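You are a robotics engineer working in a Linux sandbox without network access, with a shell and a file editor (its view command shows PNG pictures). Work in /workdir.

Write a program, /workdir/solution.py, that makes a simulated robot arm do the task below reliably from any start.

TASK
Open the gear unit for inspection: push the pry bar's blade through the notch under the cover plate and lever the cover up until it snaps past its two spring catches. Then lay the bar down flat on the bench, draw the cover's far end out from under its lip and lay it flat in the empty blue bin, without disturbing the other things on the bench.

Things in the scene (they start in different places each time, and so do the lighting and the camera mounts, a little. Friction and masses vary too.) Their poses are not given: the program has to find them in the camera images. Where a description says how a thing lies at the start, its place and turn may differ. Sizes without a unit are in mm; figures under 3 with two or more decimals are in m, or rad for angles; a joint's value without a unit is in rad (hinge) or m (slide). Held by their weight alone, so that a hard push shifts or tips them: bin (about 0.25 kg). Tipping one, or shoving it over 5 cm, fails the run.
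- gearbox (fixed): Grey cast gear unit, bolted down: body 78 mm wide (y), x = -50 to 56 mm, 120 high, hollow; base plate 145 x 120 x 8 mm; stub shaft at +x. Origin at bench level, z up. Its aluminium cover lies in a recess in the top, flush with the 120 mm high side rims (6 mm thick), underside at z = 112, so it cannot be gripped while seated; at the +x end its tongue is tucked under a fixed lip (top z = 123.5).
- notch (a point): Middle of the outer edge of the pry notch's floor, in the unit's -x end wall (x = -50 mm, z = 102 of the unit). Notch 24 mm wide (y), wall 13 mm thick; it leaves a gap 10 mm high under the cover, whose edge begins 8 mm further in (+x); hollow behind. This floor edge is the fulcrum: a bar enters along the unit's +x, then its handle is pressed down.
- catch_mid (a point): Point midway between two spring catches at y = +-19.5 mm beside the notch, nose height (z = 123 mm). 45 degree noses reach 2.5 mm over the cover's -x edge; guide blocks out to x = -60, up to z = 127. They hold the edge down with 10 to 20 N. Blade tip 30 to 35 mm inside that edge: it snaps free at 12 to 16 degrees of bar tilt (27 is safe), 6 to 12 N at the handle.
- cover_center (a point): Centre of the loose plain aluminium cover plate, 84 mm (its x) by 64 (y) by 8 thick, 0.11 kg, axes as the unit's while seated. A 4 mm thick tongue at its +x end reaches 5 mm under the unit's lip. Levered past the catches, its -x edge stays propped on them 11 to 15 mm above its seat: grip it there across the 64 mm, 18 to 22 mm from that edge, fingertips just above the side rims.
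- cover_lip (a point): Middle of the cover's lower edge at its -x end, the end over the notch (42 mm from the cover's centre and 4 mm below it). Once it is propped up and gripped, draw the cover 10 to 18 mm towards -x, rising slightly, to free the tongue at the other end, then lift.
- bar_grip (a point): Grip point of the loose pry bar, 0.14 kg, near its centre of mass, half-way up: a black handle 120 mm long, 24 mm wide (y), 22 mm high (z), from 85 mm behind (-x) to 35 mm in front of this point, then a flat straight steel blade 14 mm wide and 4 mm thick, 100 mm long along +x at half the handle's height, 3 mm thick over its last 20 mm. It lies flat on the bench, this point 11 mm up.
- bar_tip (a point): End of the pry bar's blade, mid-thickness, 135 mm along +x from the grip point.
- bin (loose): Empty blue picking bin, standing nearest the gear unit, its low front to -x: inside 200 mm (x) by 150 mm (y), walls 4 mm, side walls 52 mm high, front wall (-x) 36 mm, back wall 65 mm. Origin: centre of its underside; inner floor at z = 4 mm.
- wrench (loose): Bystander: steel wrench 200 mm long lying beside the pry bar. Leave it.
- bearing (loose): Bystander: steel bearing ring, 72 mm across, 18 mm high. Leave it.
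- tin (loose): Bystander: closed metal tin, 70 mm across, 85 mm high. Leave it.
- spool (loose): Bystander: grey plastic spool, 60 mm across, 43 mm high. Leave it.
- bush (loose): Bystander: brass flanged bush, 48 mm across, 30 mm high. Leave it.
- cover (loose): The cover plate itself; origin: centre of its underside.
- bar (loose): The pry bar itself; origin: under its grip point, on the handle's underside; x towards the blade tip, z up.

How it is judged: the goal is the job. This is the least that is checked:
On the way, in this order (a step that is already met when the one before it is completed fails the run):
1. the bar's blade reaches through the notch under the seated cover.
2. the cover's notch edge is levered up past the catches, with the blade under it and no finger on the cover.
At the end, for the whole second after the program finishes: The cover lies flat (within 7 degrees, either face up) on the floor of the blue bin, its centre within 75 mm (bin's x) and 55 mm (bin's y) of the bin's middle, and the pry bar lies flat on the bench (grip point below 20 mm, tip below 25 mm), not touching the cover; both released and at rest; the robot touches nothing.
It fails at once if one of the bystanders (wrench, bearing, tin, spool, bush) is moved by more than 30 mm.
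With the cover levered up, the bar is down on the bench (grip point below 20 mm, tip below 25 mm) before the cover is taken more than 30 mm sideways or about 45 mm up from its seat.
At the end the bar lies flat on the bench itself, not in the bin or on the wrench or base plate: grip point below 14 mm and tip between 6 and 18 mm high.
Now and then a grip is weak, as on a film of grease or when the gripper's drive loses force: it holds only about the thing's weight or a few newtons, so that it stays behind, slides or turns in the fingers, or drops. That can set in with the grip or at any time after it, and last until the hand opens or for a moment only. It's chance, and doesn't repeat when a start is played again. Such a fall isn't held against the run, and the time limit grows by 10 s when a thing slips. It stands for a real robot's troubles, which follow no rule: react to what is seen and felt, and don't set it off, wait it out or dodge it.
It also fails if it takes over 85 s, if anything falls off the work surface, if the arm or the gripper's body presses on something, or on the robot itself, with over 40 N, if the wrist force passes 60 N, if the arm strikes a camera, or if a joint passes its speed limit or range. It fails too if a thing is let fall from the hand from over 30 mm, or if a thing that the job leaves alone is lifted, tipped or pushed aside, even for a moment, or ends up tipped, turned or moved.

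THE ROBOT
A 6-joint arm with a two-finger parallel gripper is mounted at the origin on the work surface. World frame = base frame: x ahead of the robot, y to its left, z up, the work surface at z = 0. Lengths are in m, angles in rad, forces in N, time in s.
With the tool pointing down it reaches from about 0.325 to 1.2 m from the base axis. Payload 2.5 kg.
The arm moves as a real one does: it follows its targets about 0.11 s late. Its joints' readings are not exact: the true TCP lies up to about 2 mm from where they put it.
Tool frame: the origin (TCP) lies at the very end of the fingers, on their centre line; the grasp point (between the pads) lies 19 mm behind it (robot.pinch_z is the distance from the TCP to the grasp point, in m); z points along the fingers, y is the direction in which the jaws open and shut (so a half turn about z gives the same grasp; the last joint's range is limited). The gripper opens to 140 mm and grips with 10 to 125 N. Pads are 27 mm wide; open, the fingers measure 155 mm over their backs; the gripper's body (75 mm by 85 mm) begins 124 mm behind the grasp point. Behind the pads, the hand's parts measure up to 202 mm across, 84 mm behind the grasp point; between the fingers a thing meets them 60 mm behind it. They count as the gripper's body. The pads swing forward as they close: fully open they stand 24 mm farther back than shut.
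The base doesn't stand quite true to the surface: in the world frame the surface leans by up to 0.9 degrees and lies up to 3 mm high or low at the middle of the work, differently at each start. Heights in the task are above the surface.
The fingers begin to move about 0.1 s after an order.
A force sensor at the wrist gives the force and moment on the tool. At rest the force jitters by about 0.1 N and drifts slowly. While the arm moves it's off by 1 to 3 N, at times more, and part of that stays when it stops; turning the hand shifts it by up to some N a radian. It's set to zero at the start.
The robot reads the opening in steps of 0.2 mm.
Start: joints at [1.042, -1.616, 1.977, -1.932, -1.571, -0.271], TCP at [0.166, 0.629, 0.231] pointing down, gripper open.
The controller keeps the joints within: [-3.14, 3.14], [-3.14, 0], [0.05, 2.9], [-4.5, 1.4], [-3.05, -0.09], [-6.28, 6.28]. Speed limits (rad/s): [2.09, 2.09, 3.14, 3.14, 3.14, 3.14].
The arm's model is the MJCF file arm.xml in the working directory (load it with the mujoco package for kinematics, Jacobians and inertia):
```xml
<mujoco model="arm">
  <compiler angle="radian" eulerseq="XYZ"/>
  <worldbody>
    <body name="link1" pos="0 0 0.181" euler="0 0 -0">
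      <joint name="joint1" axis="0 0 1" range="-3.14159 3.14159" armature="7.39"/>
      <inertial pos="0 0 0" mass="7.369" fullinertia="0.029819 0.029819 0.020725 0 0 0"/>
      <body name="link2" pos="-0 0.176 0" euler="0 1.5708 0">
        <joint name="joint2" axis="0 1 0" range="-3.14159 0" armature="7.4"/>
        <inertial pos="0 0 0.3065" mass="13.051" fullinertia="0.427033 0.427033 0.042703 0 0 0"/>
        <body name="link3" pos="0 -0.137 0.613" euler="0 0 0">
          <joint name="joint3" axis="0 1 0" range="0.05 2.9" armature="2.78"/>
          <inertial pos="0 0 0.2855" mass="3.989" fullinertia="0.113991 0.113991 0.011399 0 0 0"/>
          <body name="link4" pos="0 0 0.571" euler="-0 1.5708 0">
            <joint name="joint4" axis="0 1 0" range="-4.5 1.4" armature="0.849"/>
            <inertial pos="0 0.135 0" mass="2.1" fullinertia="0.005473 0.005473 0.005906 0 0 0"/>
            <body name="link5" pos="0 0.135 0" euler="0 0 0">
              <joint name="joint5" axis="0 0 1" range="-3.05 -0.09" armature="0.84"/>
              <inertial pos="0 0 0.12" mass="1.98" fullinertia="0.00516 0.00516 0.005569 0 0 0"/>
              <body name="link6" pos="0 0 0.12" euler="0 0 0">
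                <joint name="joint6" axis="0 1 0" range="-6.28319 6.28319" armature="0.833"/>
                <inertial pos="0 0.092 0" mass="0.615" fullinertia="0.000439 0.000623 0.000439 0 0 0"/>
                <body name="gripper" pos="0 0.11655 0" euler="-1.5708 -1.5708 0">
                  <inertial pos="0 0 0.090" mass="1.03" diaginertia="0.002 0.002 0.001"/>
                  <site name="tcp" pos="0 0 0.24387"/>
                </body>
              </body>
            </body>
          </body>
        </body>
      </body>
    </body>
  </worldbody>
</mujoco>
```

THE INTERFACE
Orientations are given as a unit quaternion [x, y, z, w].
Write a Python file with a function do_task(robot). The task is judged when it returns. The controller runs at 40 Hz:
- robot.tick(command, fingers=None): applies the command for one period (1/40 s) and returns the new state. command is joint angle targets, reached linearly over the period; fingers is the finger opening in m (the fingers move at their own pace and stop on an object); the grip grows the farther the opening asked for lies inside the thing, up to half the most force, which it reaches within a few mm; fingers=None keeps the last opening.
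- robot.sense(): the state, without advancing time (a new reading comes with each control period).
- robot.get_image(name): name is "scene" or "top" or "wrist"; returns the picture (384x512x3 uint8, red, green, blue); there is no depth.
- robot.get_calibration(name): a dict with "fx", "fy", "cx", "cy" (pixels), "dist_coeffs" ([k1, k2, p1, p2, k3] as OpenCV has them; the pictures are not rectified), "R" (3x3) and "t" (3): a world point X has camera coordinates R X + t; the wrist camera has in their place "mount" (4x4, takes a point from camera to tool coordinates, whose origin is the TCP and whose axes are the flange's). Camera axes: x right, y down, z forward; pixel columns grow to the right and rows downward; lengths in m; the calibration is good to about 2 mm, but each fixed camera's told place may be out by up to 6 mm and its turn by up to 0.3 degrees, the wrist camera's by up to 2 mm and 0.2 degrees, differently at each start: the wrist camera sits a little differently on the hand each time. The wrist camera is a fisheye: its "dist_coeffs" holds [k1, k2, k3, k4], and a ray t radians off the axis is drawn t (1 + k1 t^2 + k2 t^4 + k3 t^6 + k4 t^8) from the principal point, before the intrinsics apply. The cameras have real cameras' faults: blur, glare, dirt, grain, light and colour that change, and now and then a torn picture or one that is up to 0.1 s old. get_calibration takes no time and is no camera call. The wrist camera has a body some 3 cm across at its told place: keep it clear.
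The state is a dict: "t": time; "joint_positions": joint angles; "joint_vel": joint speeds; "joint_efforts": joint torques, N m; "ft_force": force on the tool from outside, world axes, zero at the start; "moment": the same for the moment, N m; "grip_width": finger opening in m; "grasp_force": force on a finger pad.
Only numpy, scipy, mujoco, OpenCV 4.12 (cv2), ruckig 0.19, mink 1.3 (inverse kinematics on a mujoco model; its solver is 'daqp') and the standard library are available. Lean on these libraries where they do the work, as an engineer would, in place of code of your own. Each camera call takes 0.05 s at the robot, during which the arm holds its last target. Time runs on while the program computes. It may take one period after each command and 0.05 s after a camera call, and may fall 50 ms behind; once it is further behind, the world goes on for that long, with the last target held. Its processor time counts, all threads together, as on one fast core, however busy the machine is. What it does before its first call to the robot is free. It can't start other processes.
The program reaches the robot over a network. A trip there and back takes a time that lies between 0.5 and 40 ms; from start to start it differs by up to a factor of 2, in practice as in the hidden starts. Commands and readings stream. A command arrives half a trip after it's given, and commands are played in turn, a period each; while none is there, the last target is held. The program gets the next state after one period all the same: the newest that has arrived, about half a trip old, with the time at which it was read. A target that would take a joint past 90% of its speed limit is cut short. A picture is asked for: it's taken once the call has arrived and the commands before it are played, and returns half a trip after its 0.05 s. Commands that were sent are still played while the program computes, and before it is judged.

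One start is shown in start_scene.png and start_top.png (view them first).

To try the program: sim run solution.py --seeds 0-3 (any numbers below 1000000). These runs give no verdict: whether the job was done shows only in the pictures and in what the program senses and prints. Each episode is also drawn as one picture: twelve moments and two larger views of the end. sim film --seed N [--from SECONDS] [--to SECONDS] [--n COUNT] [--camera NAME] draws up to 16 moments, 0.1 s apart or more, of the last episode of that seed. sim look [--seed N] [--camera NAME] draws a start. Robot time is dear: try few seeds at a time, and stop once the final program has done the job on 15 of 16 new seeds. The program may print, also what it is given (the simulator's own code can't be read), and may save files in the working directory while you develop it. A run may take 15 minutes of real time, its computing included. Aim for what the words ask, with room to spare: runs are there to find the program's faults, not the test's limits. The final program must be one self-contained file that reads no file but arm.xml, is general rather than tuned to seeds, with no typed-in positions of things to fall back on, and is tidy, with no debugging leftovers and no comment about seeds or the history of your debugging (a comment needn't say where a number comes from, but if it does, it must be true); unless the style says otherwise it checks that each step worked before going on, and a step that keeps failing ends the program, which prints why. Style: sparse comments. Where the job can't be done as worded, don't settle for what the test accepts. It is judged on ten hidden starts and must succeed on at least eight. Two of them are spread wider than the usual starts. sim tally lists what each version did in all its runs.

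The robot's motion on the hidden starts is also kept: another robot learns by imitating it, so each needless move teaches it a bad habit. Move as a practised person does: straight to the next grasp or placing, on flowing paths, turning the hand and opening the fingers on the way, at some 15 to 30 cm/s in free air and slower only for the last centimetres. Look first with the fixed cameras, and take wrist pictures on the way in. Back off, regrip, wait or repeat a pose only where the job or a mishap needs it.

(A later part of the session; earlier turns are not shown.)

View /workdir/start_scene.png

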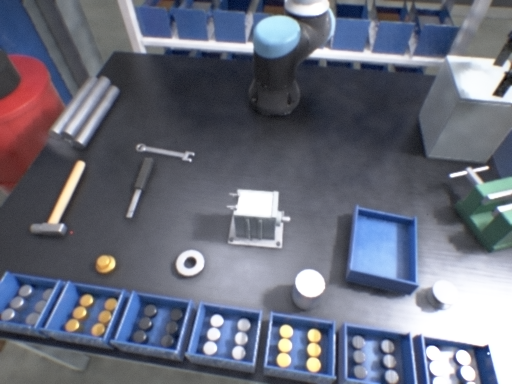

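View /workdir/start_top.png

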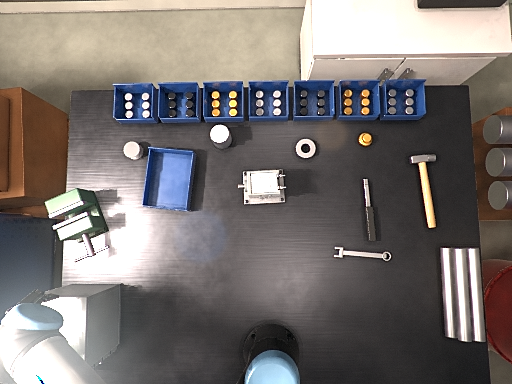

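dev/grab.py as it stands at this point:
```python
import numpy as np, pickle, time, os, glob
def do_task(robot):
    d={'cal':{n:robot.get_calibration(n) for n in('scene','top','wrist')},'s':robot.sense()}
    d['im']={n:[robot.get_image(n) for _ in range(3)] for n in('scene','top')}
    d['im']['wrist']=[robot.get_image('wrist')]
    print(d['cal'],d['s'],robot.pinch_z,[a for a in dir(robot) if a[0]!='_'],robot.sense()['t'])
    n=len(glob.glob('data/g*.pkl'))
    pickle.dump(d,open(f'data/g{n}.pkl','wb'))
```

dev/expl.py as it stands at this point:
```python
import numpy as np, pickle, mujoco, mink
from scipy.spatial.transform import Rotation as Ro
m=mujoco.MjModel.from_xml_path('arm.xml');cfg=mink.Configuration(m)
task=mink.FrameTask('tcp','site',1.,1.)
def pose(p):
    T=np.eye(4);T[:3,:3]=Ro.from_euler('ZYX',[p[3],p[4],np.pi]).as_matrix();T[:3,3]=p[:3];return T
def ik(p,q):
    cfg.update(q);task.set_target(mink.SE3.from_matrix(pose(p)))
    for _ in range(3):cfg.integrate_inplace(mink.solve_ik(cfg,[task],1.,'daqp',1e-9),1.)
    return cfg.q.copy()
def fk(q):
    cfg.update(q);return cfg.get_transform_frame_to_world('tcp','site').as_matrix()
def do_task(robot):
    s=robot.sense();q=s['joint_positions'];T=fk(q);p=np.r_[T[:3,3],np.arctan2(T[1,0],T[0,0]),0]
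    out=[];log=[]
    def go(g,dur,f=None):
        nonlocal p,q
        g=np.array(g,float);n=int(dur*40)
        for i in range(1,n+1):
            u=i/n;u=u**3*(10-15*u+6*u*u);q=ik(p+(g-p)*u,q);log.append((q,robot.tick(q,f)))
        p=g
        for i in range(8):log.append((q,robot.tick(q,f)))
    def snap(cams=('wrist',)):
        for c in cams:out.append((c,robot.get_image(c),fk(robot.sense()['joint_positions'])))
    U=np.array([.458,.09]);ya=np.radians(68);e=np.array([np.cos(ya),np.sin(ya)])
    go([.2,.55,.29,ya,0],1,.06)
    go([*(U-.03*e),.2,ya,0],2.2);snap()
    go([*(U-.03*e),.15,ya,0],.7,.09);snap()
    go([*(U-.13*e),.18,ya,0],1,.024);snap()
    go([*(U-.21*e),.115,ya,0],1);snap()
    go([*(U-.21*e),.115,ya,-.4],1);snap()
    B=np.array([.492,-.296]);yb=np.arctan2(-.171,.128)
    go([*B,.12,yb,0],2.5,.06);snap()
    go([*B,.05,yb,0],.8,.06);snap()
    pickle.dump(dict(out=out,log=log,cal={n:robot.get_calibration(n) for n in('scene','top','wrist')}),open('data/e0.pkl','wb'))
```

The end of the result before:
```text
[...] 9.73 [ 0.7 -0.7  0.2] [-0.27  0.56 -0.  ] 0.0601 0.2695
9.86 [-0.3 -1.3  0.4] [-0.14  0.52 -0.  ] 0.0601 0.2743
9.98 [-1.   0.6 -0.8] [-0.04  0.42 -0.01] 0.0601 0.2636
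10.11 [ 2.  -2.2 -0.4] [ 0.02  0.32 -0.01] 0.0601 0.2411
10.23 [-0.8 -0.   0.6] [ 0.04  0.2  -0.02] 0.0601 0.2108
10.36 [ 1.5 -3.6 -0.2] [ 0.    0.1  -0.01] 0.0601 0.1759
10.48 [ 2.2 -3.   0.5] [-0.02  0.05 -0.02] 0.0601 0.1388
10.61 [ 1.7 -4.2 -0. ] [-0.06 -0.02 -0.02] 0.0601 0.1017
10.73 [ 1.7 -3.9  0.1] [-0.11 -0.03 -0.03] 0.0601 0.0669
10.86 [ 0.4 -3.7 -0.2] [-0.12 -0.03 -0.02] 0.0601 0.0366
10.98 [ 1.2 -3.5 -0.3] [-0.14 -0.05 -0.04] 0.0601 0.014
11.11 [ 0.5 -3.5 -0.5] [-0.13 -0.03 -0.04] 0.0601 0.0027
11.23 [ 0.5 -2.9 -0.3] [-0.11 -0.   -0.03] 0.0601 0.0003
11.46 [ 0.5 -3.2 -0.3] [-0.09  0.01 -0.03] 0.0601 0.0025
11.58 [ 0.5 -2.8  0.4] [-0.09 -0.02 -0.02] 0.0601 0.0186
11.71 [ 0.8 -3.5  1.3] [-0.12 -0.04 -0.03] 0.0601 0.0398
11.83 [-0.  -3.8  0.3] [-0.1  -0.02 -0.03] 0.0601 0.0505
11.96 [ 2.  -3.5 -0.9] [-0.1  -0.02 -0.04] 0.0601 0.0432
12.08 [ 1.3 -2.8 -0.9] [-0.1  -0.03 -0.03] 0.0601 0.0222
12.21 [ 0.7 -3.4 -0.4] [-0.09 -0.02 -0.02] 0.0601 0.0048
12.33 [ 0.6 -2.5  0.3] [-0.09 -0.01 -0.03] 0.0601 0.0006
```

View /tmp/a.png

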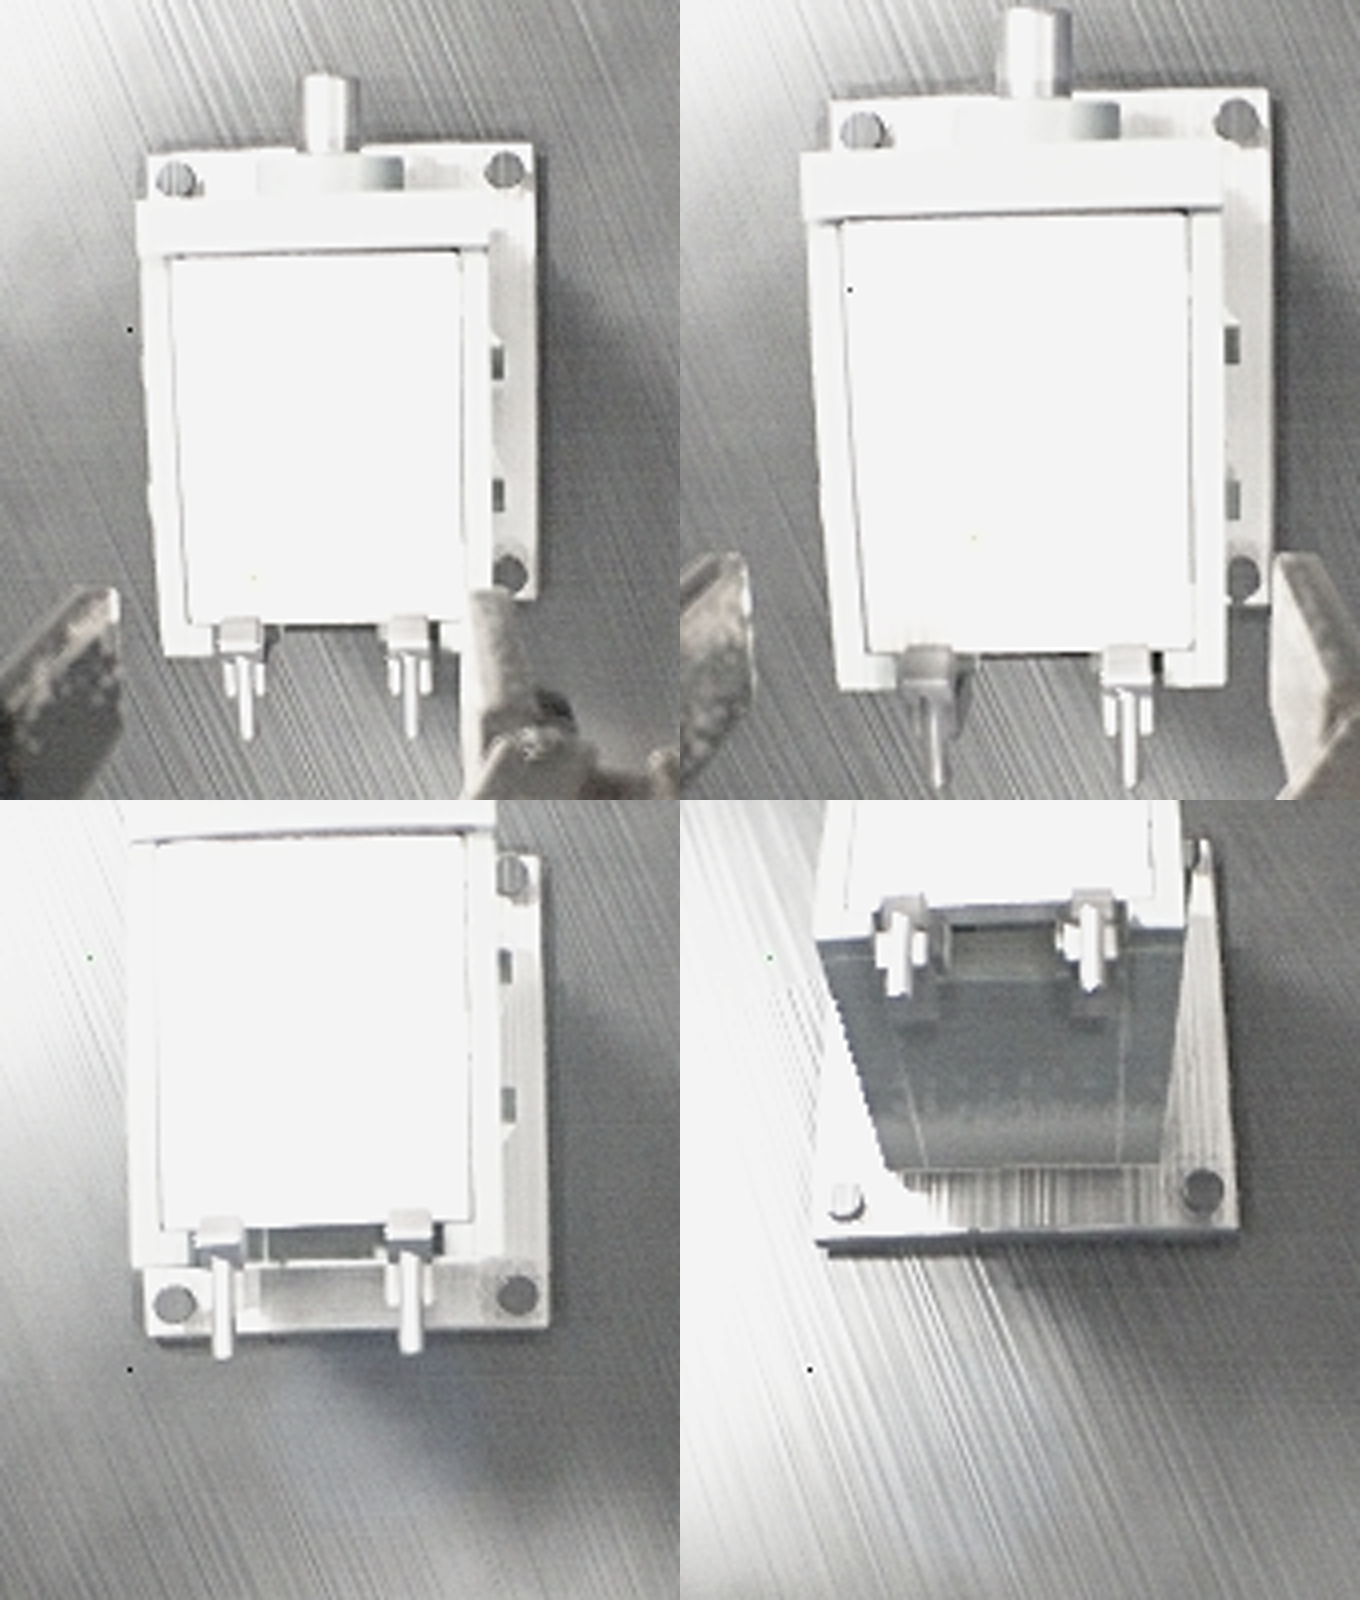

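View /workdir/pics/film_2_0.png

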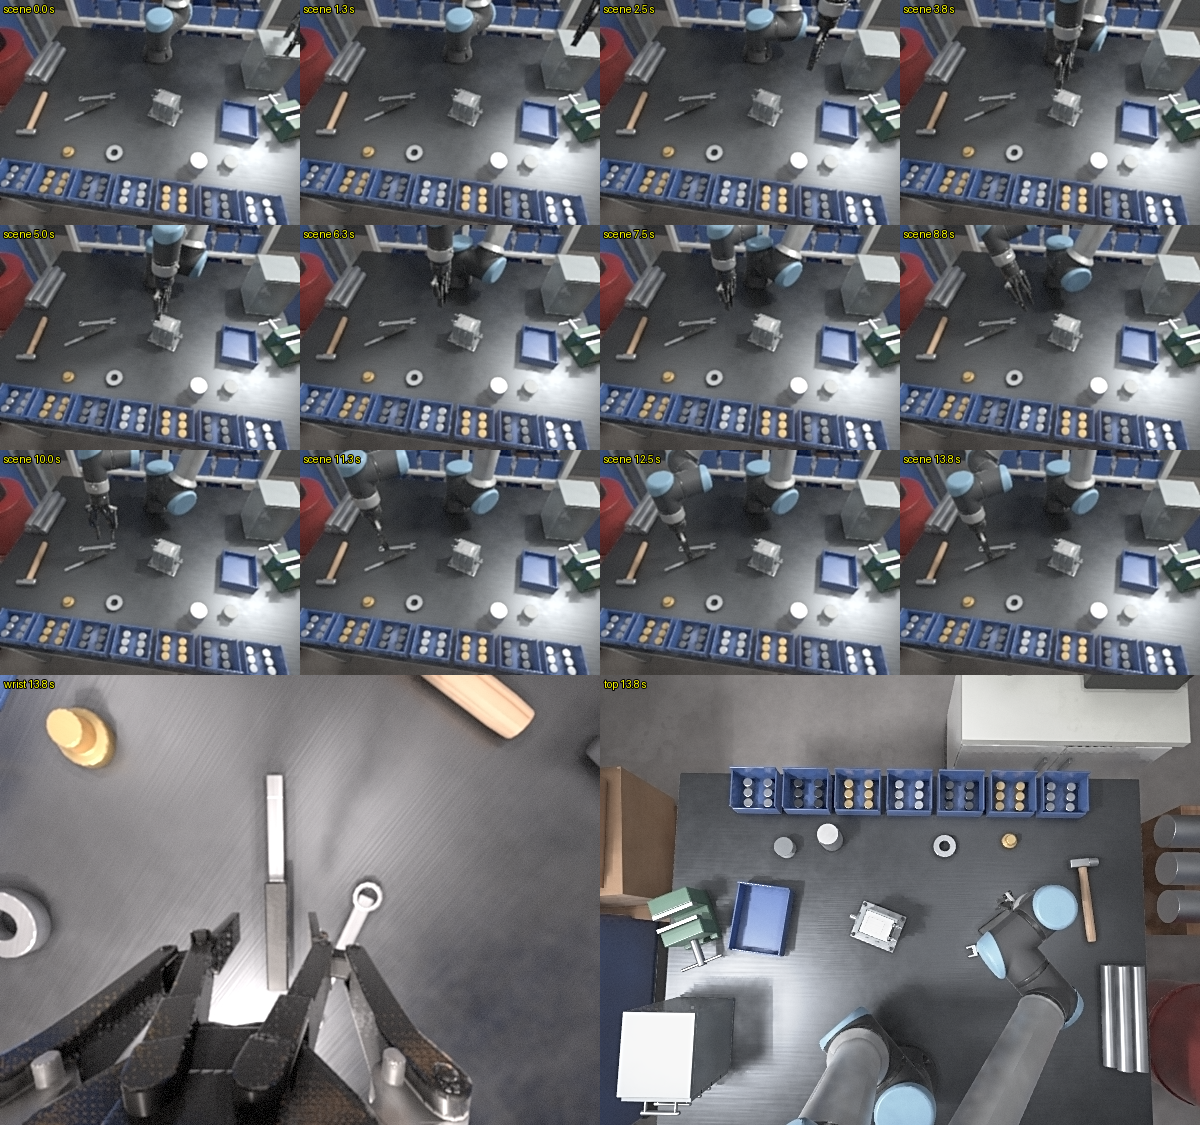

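```bash
cd /workdir; sed -i '/print(/d' dev/grab.py; sim run dev/grab.py --seeds 1-23 | grep -c ran; python -c "
import pickle,cv2,numpy as np
D=[pickle.load(open(f'data/g{i}.pkl','rb')) for i in range(24)]
for n,f,(y0,y1,x0,x1) in(('top','a',(100,290,100,440)),('scene','b',(110,330,70,470))):
  I=[cv2.putText(d['im'][n][0][y0:y1,x0:x1,::-1].copy(),str(i),(3,15),0,.5,(0,0,255)) for i,d in enumerate(D)]
  cv2.imwrite(f'/tmp/{f}.png',np.vstack([np.hstack(I[i:i+4]) for i in range(0,24,4)]))"; ls data
```

View /tmp/a.png

View /tmp/b.png

```text
23
e0.pkl
g0.pkl
g1.pkl
g10.pkl
g11.pkl
g12.pkl
g13.pkl
g14.pkl
g15.pkl
g16.pkl
g17.pkl
g18.pkl
g19.pkl
g2.pkl
g20.pkl
g21.pkl
g22.pkl
g23.pkl
g3.pkl
g4.pkl
g5.pkl
g6.pkl
g7.pkl
g8.pkl
g9.pkl
```

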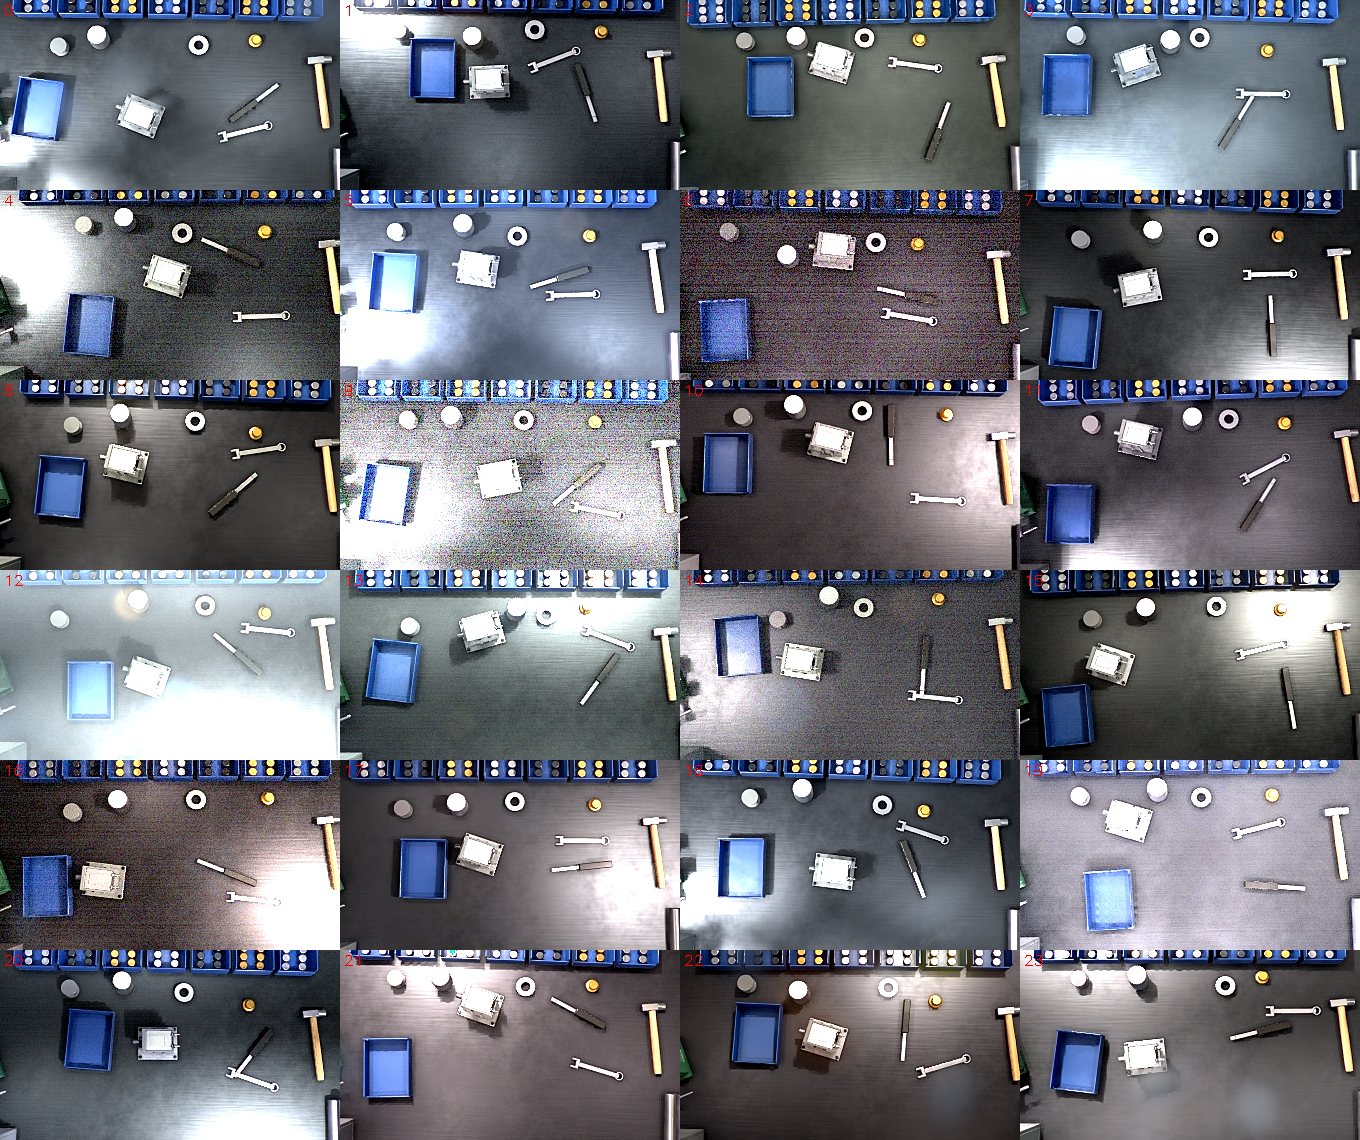

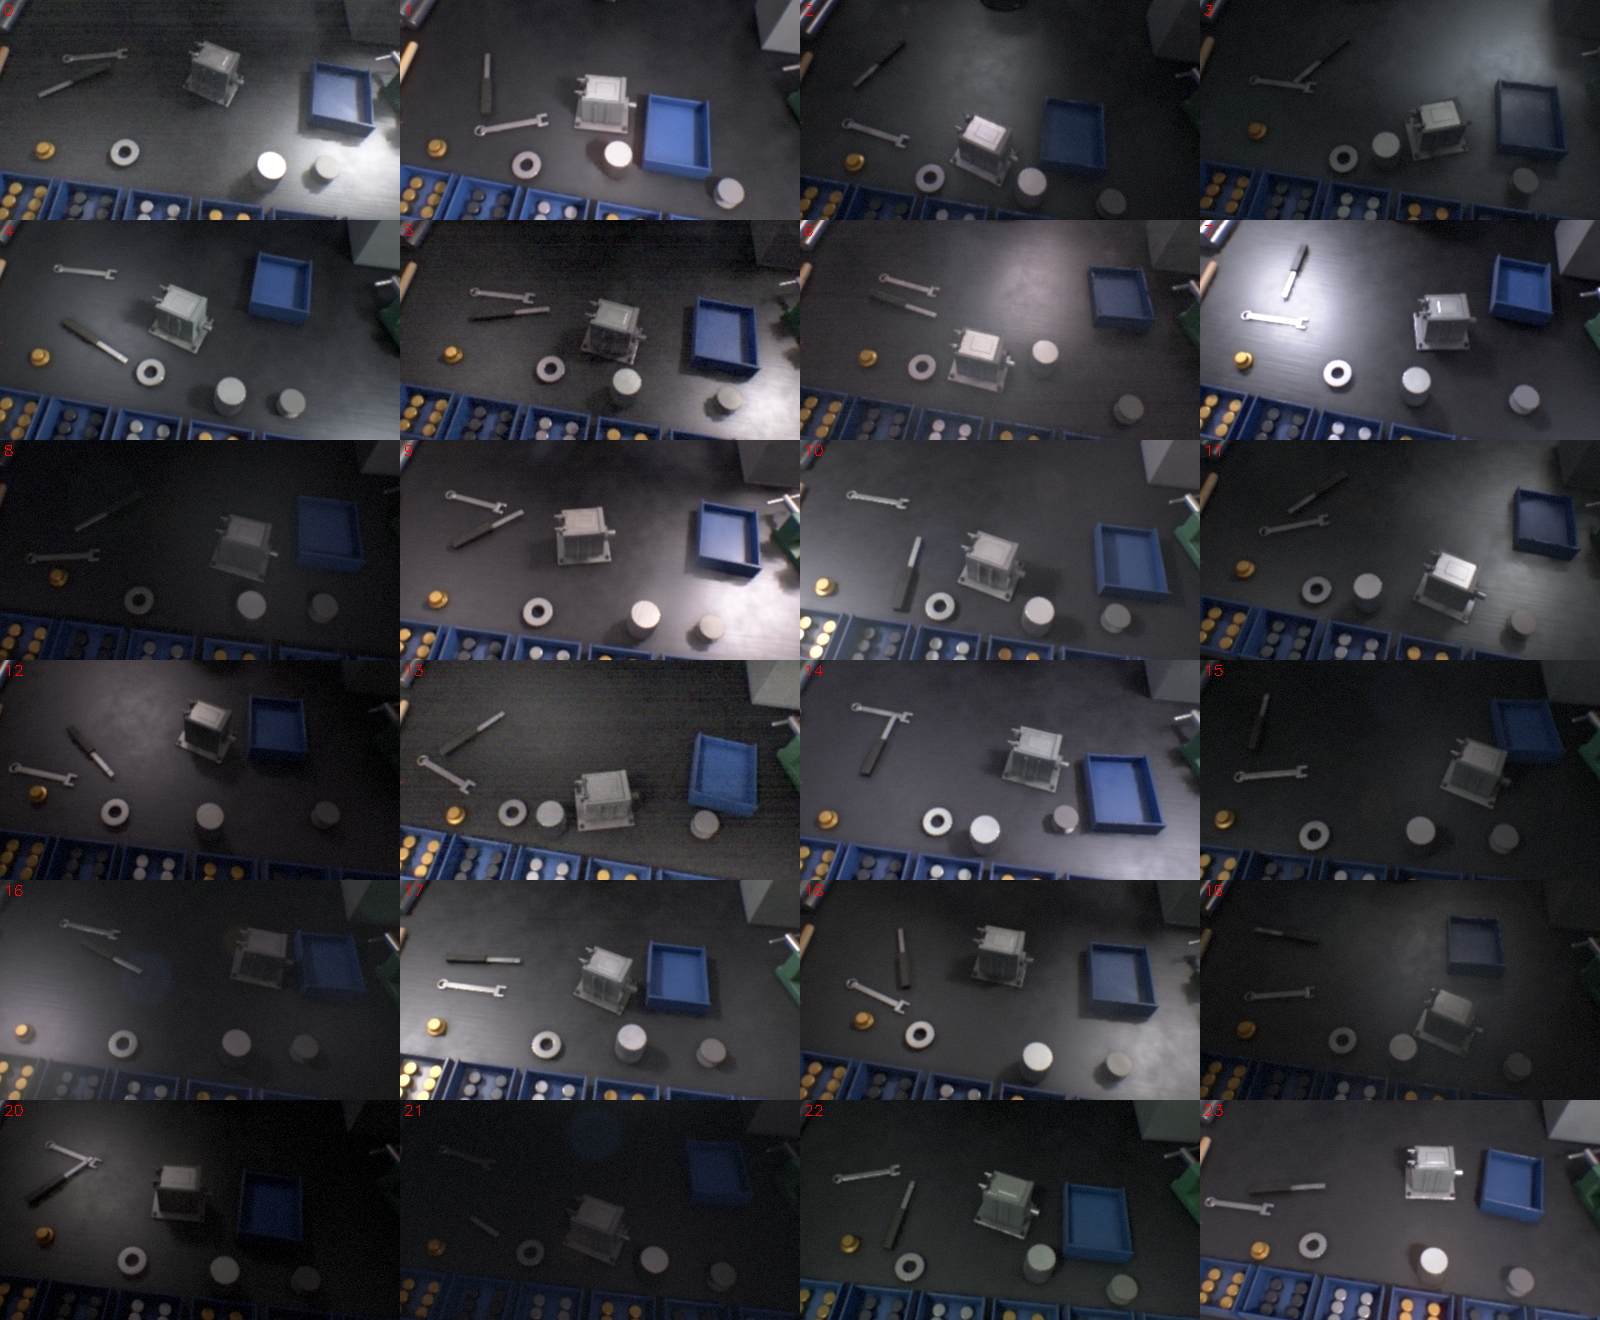

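```bash
cd /workdir; cat > dev/v0.py <<'E'
import numpy as np,pickle,cv2
from scipy.optimize import least_squares
from scipy.spatial.transform import Rotation as Ro
d=pickle.load(open('data/e0.pkl','rb'));c=d['cal']['wrist']
def proj(i,P):
    T=np.linalg.inv(d['out'][i][2]@c['mount']);X=P@T[:3,:3].T+T[:3,3]
    r=np.hypot(X[...,0],X[...,1]);t=np.arctan2(r,X[...,2]);s=t*(1+c['dist_coeffs'][0]*t*t)/r
    return np.stack([X[...,0]*s*c['fx']+c['cx'],X[...,1]*s*c['fy']+c['cy']],-1)
px=lambda u,v,x,y:((u+.5)/4-.5+x,(v+.5)/4-.5+y)
obs=[(0,(-50,39,120),px(163,657,150,60)),(0,(56,39,123.5),px(137,200,150,60)),(0,(56,-39,123.5),px(489,190,150,60)),(0,(-42,32.5,120),px(189,622,150,60)),
(1,(-50,39,120),px(839-680,689,140,70)),(1,(-50,-39,120),px(1225-680,685,140,70)),(1,(56,39,123.5),px(801-680,153,140,70)),(1,(-42,32.5,120),px(867-680,652,140,70)),(1,(-42,-32.5,120),px(1194-680,649,140,70)),
(2,(-50,39,120),px(132,1266-800,150,0)),(2,(-42,32.5,120),px(161,1229-800,150,0)),(2,(-42,-32.5,120),px(471,1221-800,150,0)),(4,(-50,39,120),px(818-680,940-800,150,0)),(4,(-50,-39,120),px(1183-680,928-800,150,0))]
W=lambda p,P:Ro.from_euler('z',p[3]).apply(np.reshape(P,(-1,3))/1e3).reshape(np.shape(P))+p[:3]
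r=least_squares(lambda p:np.concatenate([proj(i,W(p,np.array(P,float)))-u for i,P,u in obs]),[.458,.09,0,1.2]);p=r.x;print(p,r.fun.round(1))
rows=[]
for z in(120,8,60):
  row=[]
  for i in(0,1,2):
    x,y=np.meshgrid(np.arange(110,-90,-.4),np.arange(80,-80,-.4),indexing='ij')
    u=proj(i,W(p,np.stack([x,y,x*0+z],-1))).astype('f4')
    im=cv2.convertScaleAbs(cv2.remap(d['out'][i][1],u[...,0],u[...,1],cv2.INTER_CUBIC),alpha=1.4)
    for a in range(110,-90,-10):
        k=int((110-a)/.4);cv2.line(im,(0,k),(8,k),(0,0,255));cv2.putText(im,str(a),(10,k+4),0,.35,(0,0,255))
    for a in range(80,-80,-20):
        k=int((80-a)/.4);cv2.line(im,(k,490),(k,499),(0,0,255));cv2.putText(im,str(a),(k-8,486),0,.35,(0,0,255))
    row.append(im)
  rows.append(np.hstack(row))
cv2.imwrite('/tmp/a.png',np.vstack(rows))
E
python dev/v0.py
```

View /tmp/a.png

```text
[0.4565917  0.08514708 0.00254928 1.20671047] [ 0.5 -0.6  0.4  0.6  0.   0.2  0.1  0.1  0.3 -0.2  0.2 -0.   0.5  0.6
  0.2 -0.2 -0.3 -0.3  0.   0.5  0.  -0.  -0.  -0.6 -2.  -0.   0.1 -0.8]
```

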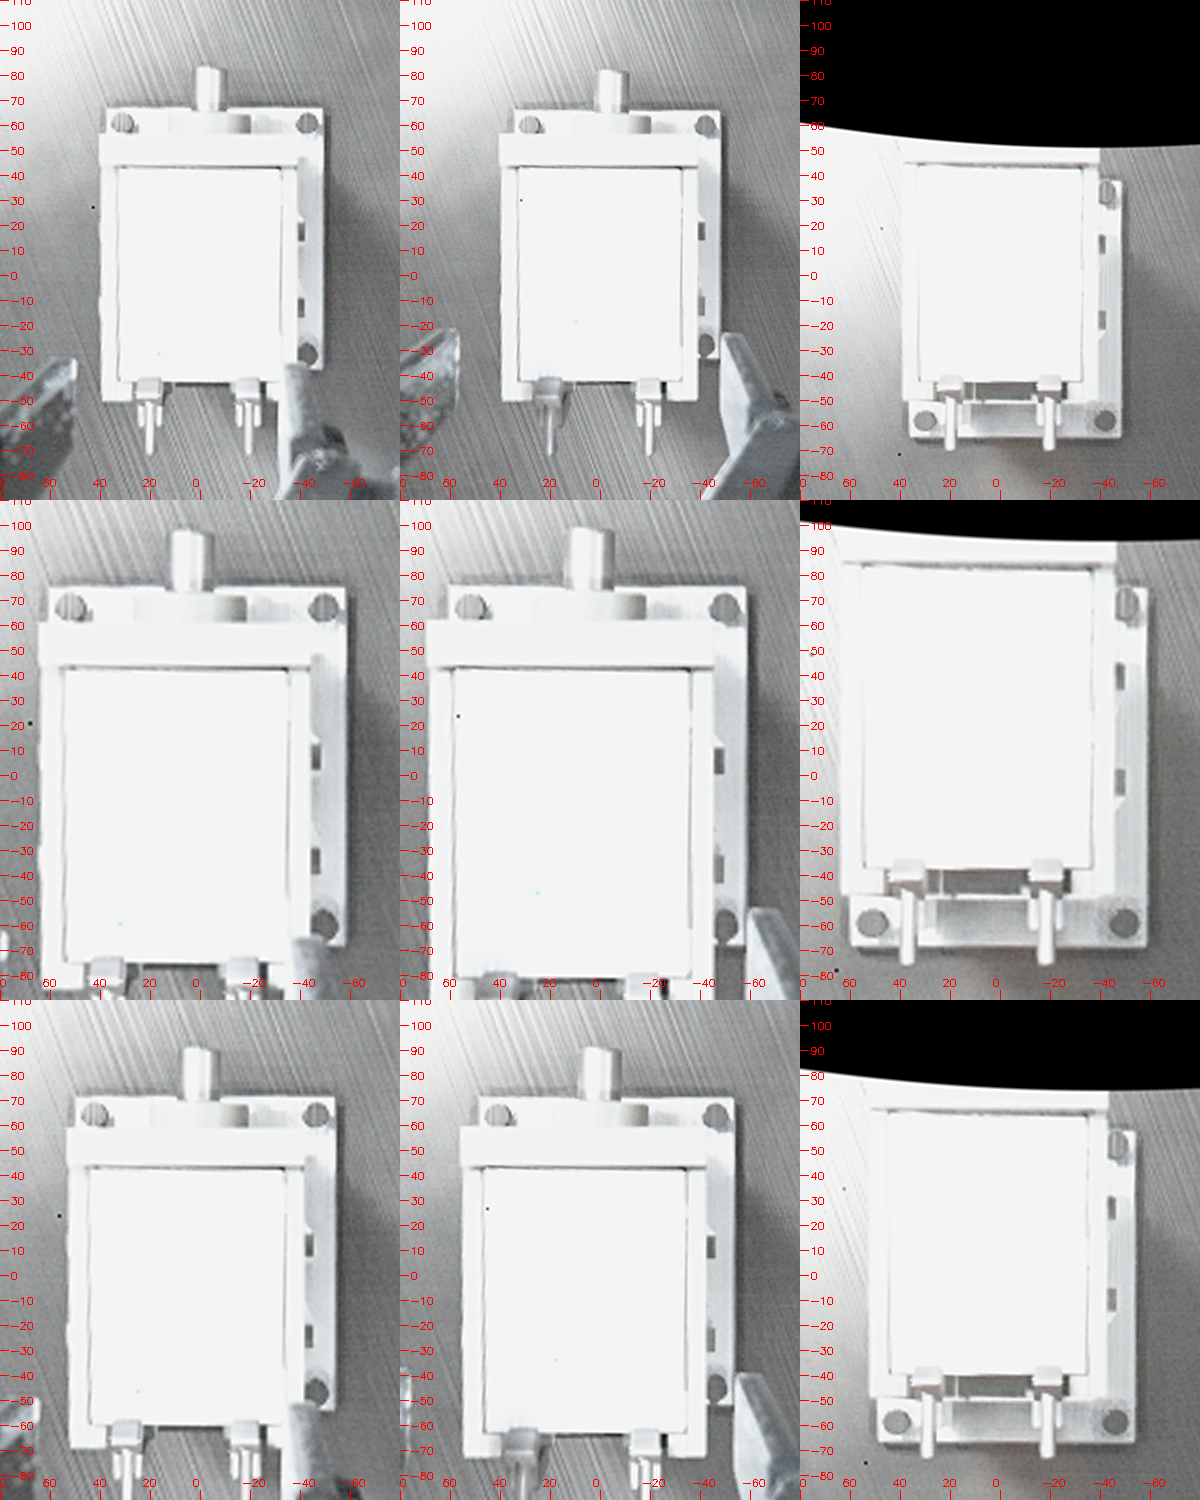

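```bash
cd /workdir; cat > dev/vis.py <<'E'
import cv2
import mink
import mujoco
import numpy as np
import ruckig
from scipy.interpolate import BSpline
from scipy.optimize import least_squares
from scipy.spatial.transform import Rotation

cv2.setNumThreads(1)
MM = 1e-3


class Failure(Exception):
    pass


# Geometry. A pose is (x, y, z, yaw, pitch, roll); positive pitch dips the +x end.

def frame(pose):
    pose = np.r_[pose, np.zeros(6 - len(pose))]
    T = np.eye(4)
    T[:3, :3] = Rotation.from_euler("ZYX", pose[3:]).as_matrix()
    T[:3, 3] = pose[:3]
    return T


def pose_of(T, near_yaw=0.0):
    yaw, pitch, roll = Rotation.from_matrix(T[:3, :3]).as_euler("ZYX")
    return np.r_[T[:3, 3], near_yaw + wrap(yaw - near_yaw), pitch, roll]


def local(x=0.0, y=0.0, z=0.0, pitch=0.0):
    """Transform from a shift in mm and a pitch in degrees."""
    return frame([x * MM, y * MM, z * MM, 0, np.radians(pitch)])


def wrap(angle):
    return (angle + np.pi) % (2 * np.pi) - np.pi


def apply(T, points):
    return points @ T[:3, :3].T + T[:3, 3]


def inv(T):
    return np.linalg.inv(T)


class View:
    """A picture with the camera that took it."""

    def __init__(self, image, calibration, world_from_camera):
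        self.rgb = image.astype(np.float32)
        self.grey = self.rgb.mean(2)
        self.cal = calibration
        self.centre = world_from_camera[:3, 3]
        self.from_world = inv(world_from_camera)

    def project(self, points):
        c, k = self.cal, self.cal["dist_coeffs"]
        x, y, z = np.moveaxis(apply(self.from_world, points), -1, 0)
        if "mount" in c:
            r = np.hypot(x, y) + 1e-12
            t = np.arctan2(r, z)
            s = t * np.polyval(np.r_[k[::-1], 1], t * t) / r
            u, v = x * s, y * s
        else:
            x, y = x / z, y / z
            r2 = x * x + y * y
            s = 1 + r2 * (k[0] + r2 * (k[1] + r2 * k[4]))
            u = x * s + 2 * k[2] * x * y + k[3] * (r2 + 2 * x * x)
            v = y * s + 2 * k[3] * x * y + k[2] * (r2 + 2 * y * y)
        return np.stack([u * c["fx"] + c["cx"], v * c["fy"] + c["cy"]], -1)


def sample(image, pixels):
    """Bilinear samples at an array of pixel positions."""
    flat = pixels.astype(np.float32).reshape(len(pixels), -1, 2)
    values = cv2.remap(image, flat, None, cv2.INTER_LINEAR, borderMode=cv2.BORDER_REPLICATE)
    return values.reshape(pixels.shape[:-1])


# Search of the whole bench in the fixed cameras.

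CELL = 4 * MM
MARGIN = 45
GRID_X = np.arange(0.24, 0.84, CELL)
GRID_Y = np.arange(-0.60, 0.60, CELL)


class Plan:
    """One channel of a view, redrawn from above for the plane at height z (mm)."""

    def __init__(self, view, channel, z, blur, stride=1):
        x, y = (g[0] + CELL * np.arange(-MARGIN, len(g) + MARGIN) for g in (GRID_X, GRID_Y))
        points = np.stack(np.broadcast_arrays(x[:, None], y, z * MM), -1)
        self.map = cv2.GaussianBlur(sample(channel, view.project(points)), (0, 0), blur)
        self.stride = stride

    def at(self, yaw, *points):
        """Mean value at the given points (mm) of a thing with this yaw, for all its places."""
        c, s, total = np.cos(yaw), np.sin(yaw), 0
        for x, y in points:
            i = MARGIN + round((c * x - s * y) * MM / CELL)
            j = MARGIN + round((s * x + c * y) * MM / CELL)
            total = total + self.map[i:i + len(GRID_X):self.stride, j:j + len(GRID_Y):self.stride]
        return total / len(points)

    def step(self, yaw, a, b, inset=7):
        """Contrast across the edge from a to b: its left side less its right."""
        a, b = np.array(a, float), np.array(b, float)
        left = np.array([a[1] - b[1], b[0] - a[0]]) * inset / np.linalg.norm(b - a)
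        on = np.linspace(a, b, 7)[1::2]
        return self.at(yaw, *(on + left)) - self.at(yaw, *(on - left))


def brightness(view):
    return np.log(view.grey + 12)


def blueness(view):
    return np.log(view.rgb[..., 2] + 12) - np.log(view.rgb[..., 0] + 12)


def outline(x0, x1, half_y):
    corners = [(x0, -half_y), (x1, -half_y), (x1, half_y), (x0, half_y)]
    return list(zip(corners, corners[1:] + corners[:1]))


def soft(contrast, scale):
    return contrast / (np.abs(contrast) + scale)


def best_places(score, yaws, stride=1, count=1, allowed=None):
    """The best (score, pose) pairs, at least 4 cm apart, of a score over yaw and place."""
    maps = np.array([score(yaw) for yaw in yaws])
    best, turn = maps.max(0), maps.argmax(0)
    x, y = np.meshgrid(GRID_X[::stride], GRID_Y[::stride], indexing="ij")
    if allowed is not None:
        best[~allowed(x, y)] = -np.inf
    found = []
    for _ in range(count):
        k = np.unravel_index(best.argmax(), best.shape)
        found.append((best[k], np.array([x[k], y[k], 0, yaws[turn[k]], 0, 0])))
        best[np.hypot(x - x[k], y - y[k]) < 0.04] = -np.inf
    return found


def turns(step_degrees, span=360):
    return np.radians(np.arange(0, span, step_degrees))


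def search_bin(views):
    plans = [Plan(v, blueness(v), 45, 1.2, 2) for v in views]

    def score(yaw):
        return np.mean([soft(p.step(yaw, a, b, 10), 0.2) for p in plans
                        for a, b in outline(-104, 104, 79)], 0)
    return best_places(score, turns(7.5, 180), 2)[0]


def search_unit(views):
    plans = [[Plan(v, brightness(v), z, 0.9, 2) for z in (120, 65, 8)] for v in views]

    def score(yaw):
        terms = []
        for top, middle, base in plans:
            terms += [top.step(yaw, a, b) for a, b in outline(-50, 56, 39)]
            terms += [base.step(yaw, a, b) for a, b in outline(-69.5, 75.5, 60)]
            terms += [top.at(yaw, (x, -18), (x, 18)) - top.at(yaw, (x, -110), (x, 110)) for x in (-20, 20)]
        return np.mean([soft(t, 0.2) for t in terms], 0)
    return best_places(score, turns(10, 180), 2, 3)


def search_bar(views, count=3, allowed=None):
    plans = [Plan(v, brightness(v), 13, 0.6) for v in views]

    def score(yaw):
        total = 0
        for p in plans:
            def strip(x, y):
                return p.at(yaw, (x - 10, y), (x + 10, y))
            blade = [strip(x, 0) for x in (54, 85, 116)]
            for x, middle in zip((54, 85, 116), blade):
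                total += soft(middle - np.maximum(strip(x, -15), strip(x, 15)), 0.2)
            total += soft(blade[2] - p.at(yaw, (145, 0), (152, 0)), 0.2) / 2
            for x in (-60, -20, 14):
                handle = strip(x, 0)
                total += soft(blade[0] - handle, 0.2) / 2
                total += soft(np.minimum(strip(x, -22), strip(x, 22)) - handle, 0.2) / 3
        return total / (6 * len(plans))
    return best_places(score, turns(6), 1, count, allowed)
E
cat > dev/t1.py <<'E'
import sys,pickle,time;sys.path.insert(0,'dev')
from vis import *
def views(d):
    out=[]
    for n in('top','scene'):
        c=d['cal'][n];T=np.eye(4);T[:3,:3]=c['R'];T[:3,3]=c['t']
        out.append(View(np.median(d['im'][n],0),c,inv(T)))
    return out
def draw(im,v,p,segs,z,col):
    for a,b in segs:
        u=v.project(apply(frame(p),np.array([[*a,z],[*b,z]])*MM));cv2.line(im,*[tuple(x) for x in np.int32(u.round())],col)
if __name__=='__main__':
  I=[]
  for i in range(24):
    d=pickle.load(open(f'data/g{i}.pkl','rb'));t=[time.process_time()];V=views(d)
    b=search_bin(V);t+=[time.process_time()];u=search_unit(V);t+=[time.process_time()];r=search_bar(V);t+=[time.process_time()]
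    print(i,np.diff(t).round(2),'bin %.2f'%b[0],'unit',np.round([x[0] for x in u],2),'bar',np.round([x[0] for x in r],2))
    im=np.ascontiguousarray(d['im']['top'][0][...,::-1])
    draw(im,V[0],b[1],outline(-104,104,79),45,(0,255,0));draw(im,V[0],u[0][1],outline(-50,56,39),120,(0,0,255));draw(im,V[0],r[0][1],outline(-85,35,14)+[((35,0),(135,0))],13,(0,0,255))
    I.append(im[100:290,100:440])
  cv2.imwrite('/tmp/a.png',np.vstack([np.hstack(I[i:i+4]) for i in range(0,24,4)]))
E
python dev/t1.py
```

View /tmp/a.png

```text
0 [0.14 0.16 0.35] bin 0.59 unit [0.62 0.45 0.44] bar [0.74 0.69 0.65]
1 [0.14 0.14 0.35] bin 0.72 unit [0.72 0.54 0.54] bar [0.67 0.66 0.65]
2 [0.15 0.2  0.41] bin 0.70 unit [0.65 0.52 0.43] bar [0.64 0.62 0.62]
3 [0.14 0.15 0.37] bin 0.52 unit [0.54 0.41 0.39] bar [0.61 0.6  0.53]
4 [0.16 0.17 0.4 ] bin 0.67 unit [0.72 0.54 0.51] bar [0.69 0.68 0.67]
5 [0.16 0.19 0.5 ] bin 0.55 unit [0.67 0.46 0.44] bar [0.72 0.65 0.62]
6 [0.23 0.25 0.5 ] bin 0.65 unit [0.66 0.47 0.43] bar [0.67 0.66 0.64]
7 [0.16 0.14 0.36] bin 0.67 unit [0.67 0.51 0.49] bar [0.68 0.68 0.65]
8 [0.16 0.15 0.35] bin 0.64 unit [0.67 0.47 0.46] bar [0.71 0.68 0.65]
9 [0.16 0.22 0.45] bin 0.59 unit [0.58 0.41 0.4 ] bar [0.59 0.57 0.55]
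10 [0.15 0.16 0.37] bin 0.62 unit [0.68 0.49 0.47] bar [0.65 0.63 0.62]
11 [0.15 0.15 0.36] bin 0.60 unit [0.65 0.47 0.44] bar [0.64 0.63 0.62]
12 [0.14 0.15 0.33] bin 0.58 unit [0.48 0.33 0.31] bar [0.53 0.49 0.48]
13 [0.13 0.16 0.35] bin 0.65 unit [0.65 0.48 0.45] bar [0.75 0.66 0.65]
14 [0.14 0.18 0.32] bin 0.63 unit [0.57 0.45 0.44] bar [0.66 0.64 0.64]
15 [0.15 0.17 0.33] bin 0.68 unit [0.69 0.46 0.45] bar [0.64 0.64 0.63]
16 [0.14 0.16 0.36] bin 0.61 unit [0.66 0.47 0.43] bar [0.58 0.56 0.54]
17 [0.14 0.15 0.34] bin 0.73 unit [0.63 0.46 0.46] bar [0.64 0.62 0.61]
18 [0.14 0.17 0.33] bin 0.56 unit [0.66 0.45 0.45] bar [0.65 0.63 0.61]
19 [0.16 0.16 0.34] bin 0.53 unit [0.53 0.4  0.39] bar [0.58 0.57 0.55]
20 [0.13 0.18 0.34] bin 0.74 unit [0.62 0.5  0.47] bar [0.8  0.67 0.65]
21 [0.18 0.2  0.42] bin 0.64 unit [0.5  0.4  0.36] bar [0.66 0.62 0.57]
22 [0.14 0.19 0.3 ] bin 0.74 unit [0.7  0.49 0.44] bar [0.74 0.65 0.65]
23 [0.12 0.13 0.31] bin 0.67 unit [0.62 0.47 0.46] bar [0.69 0.66 0.65]
```

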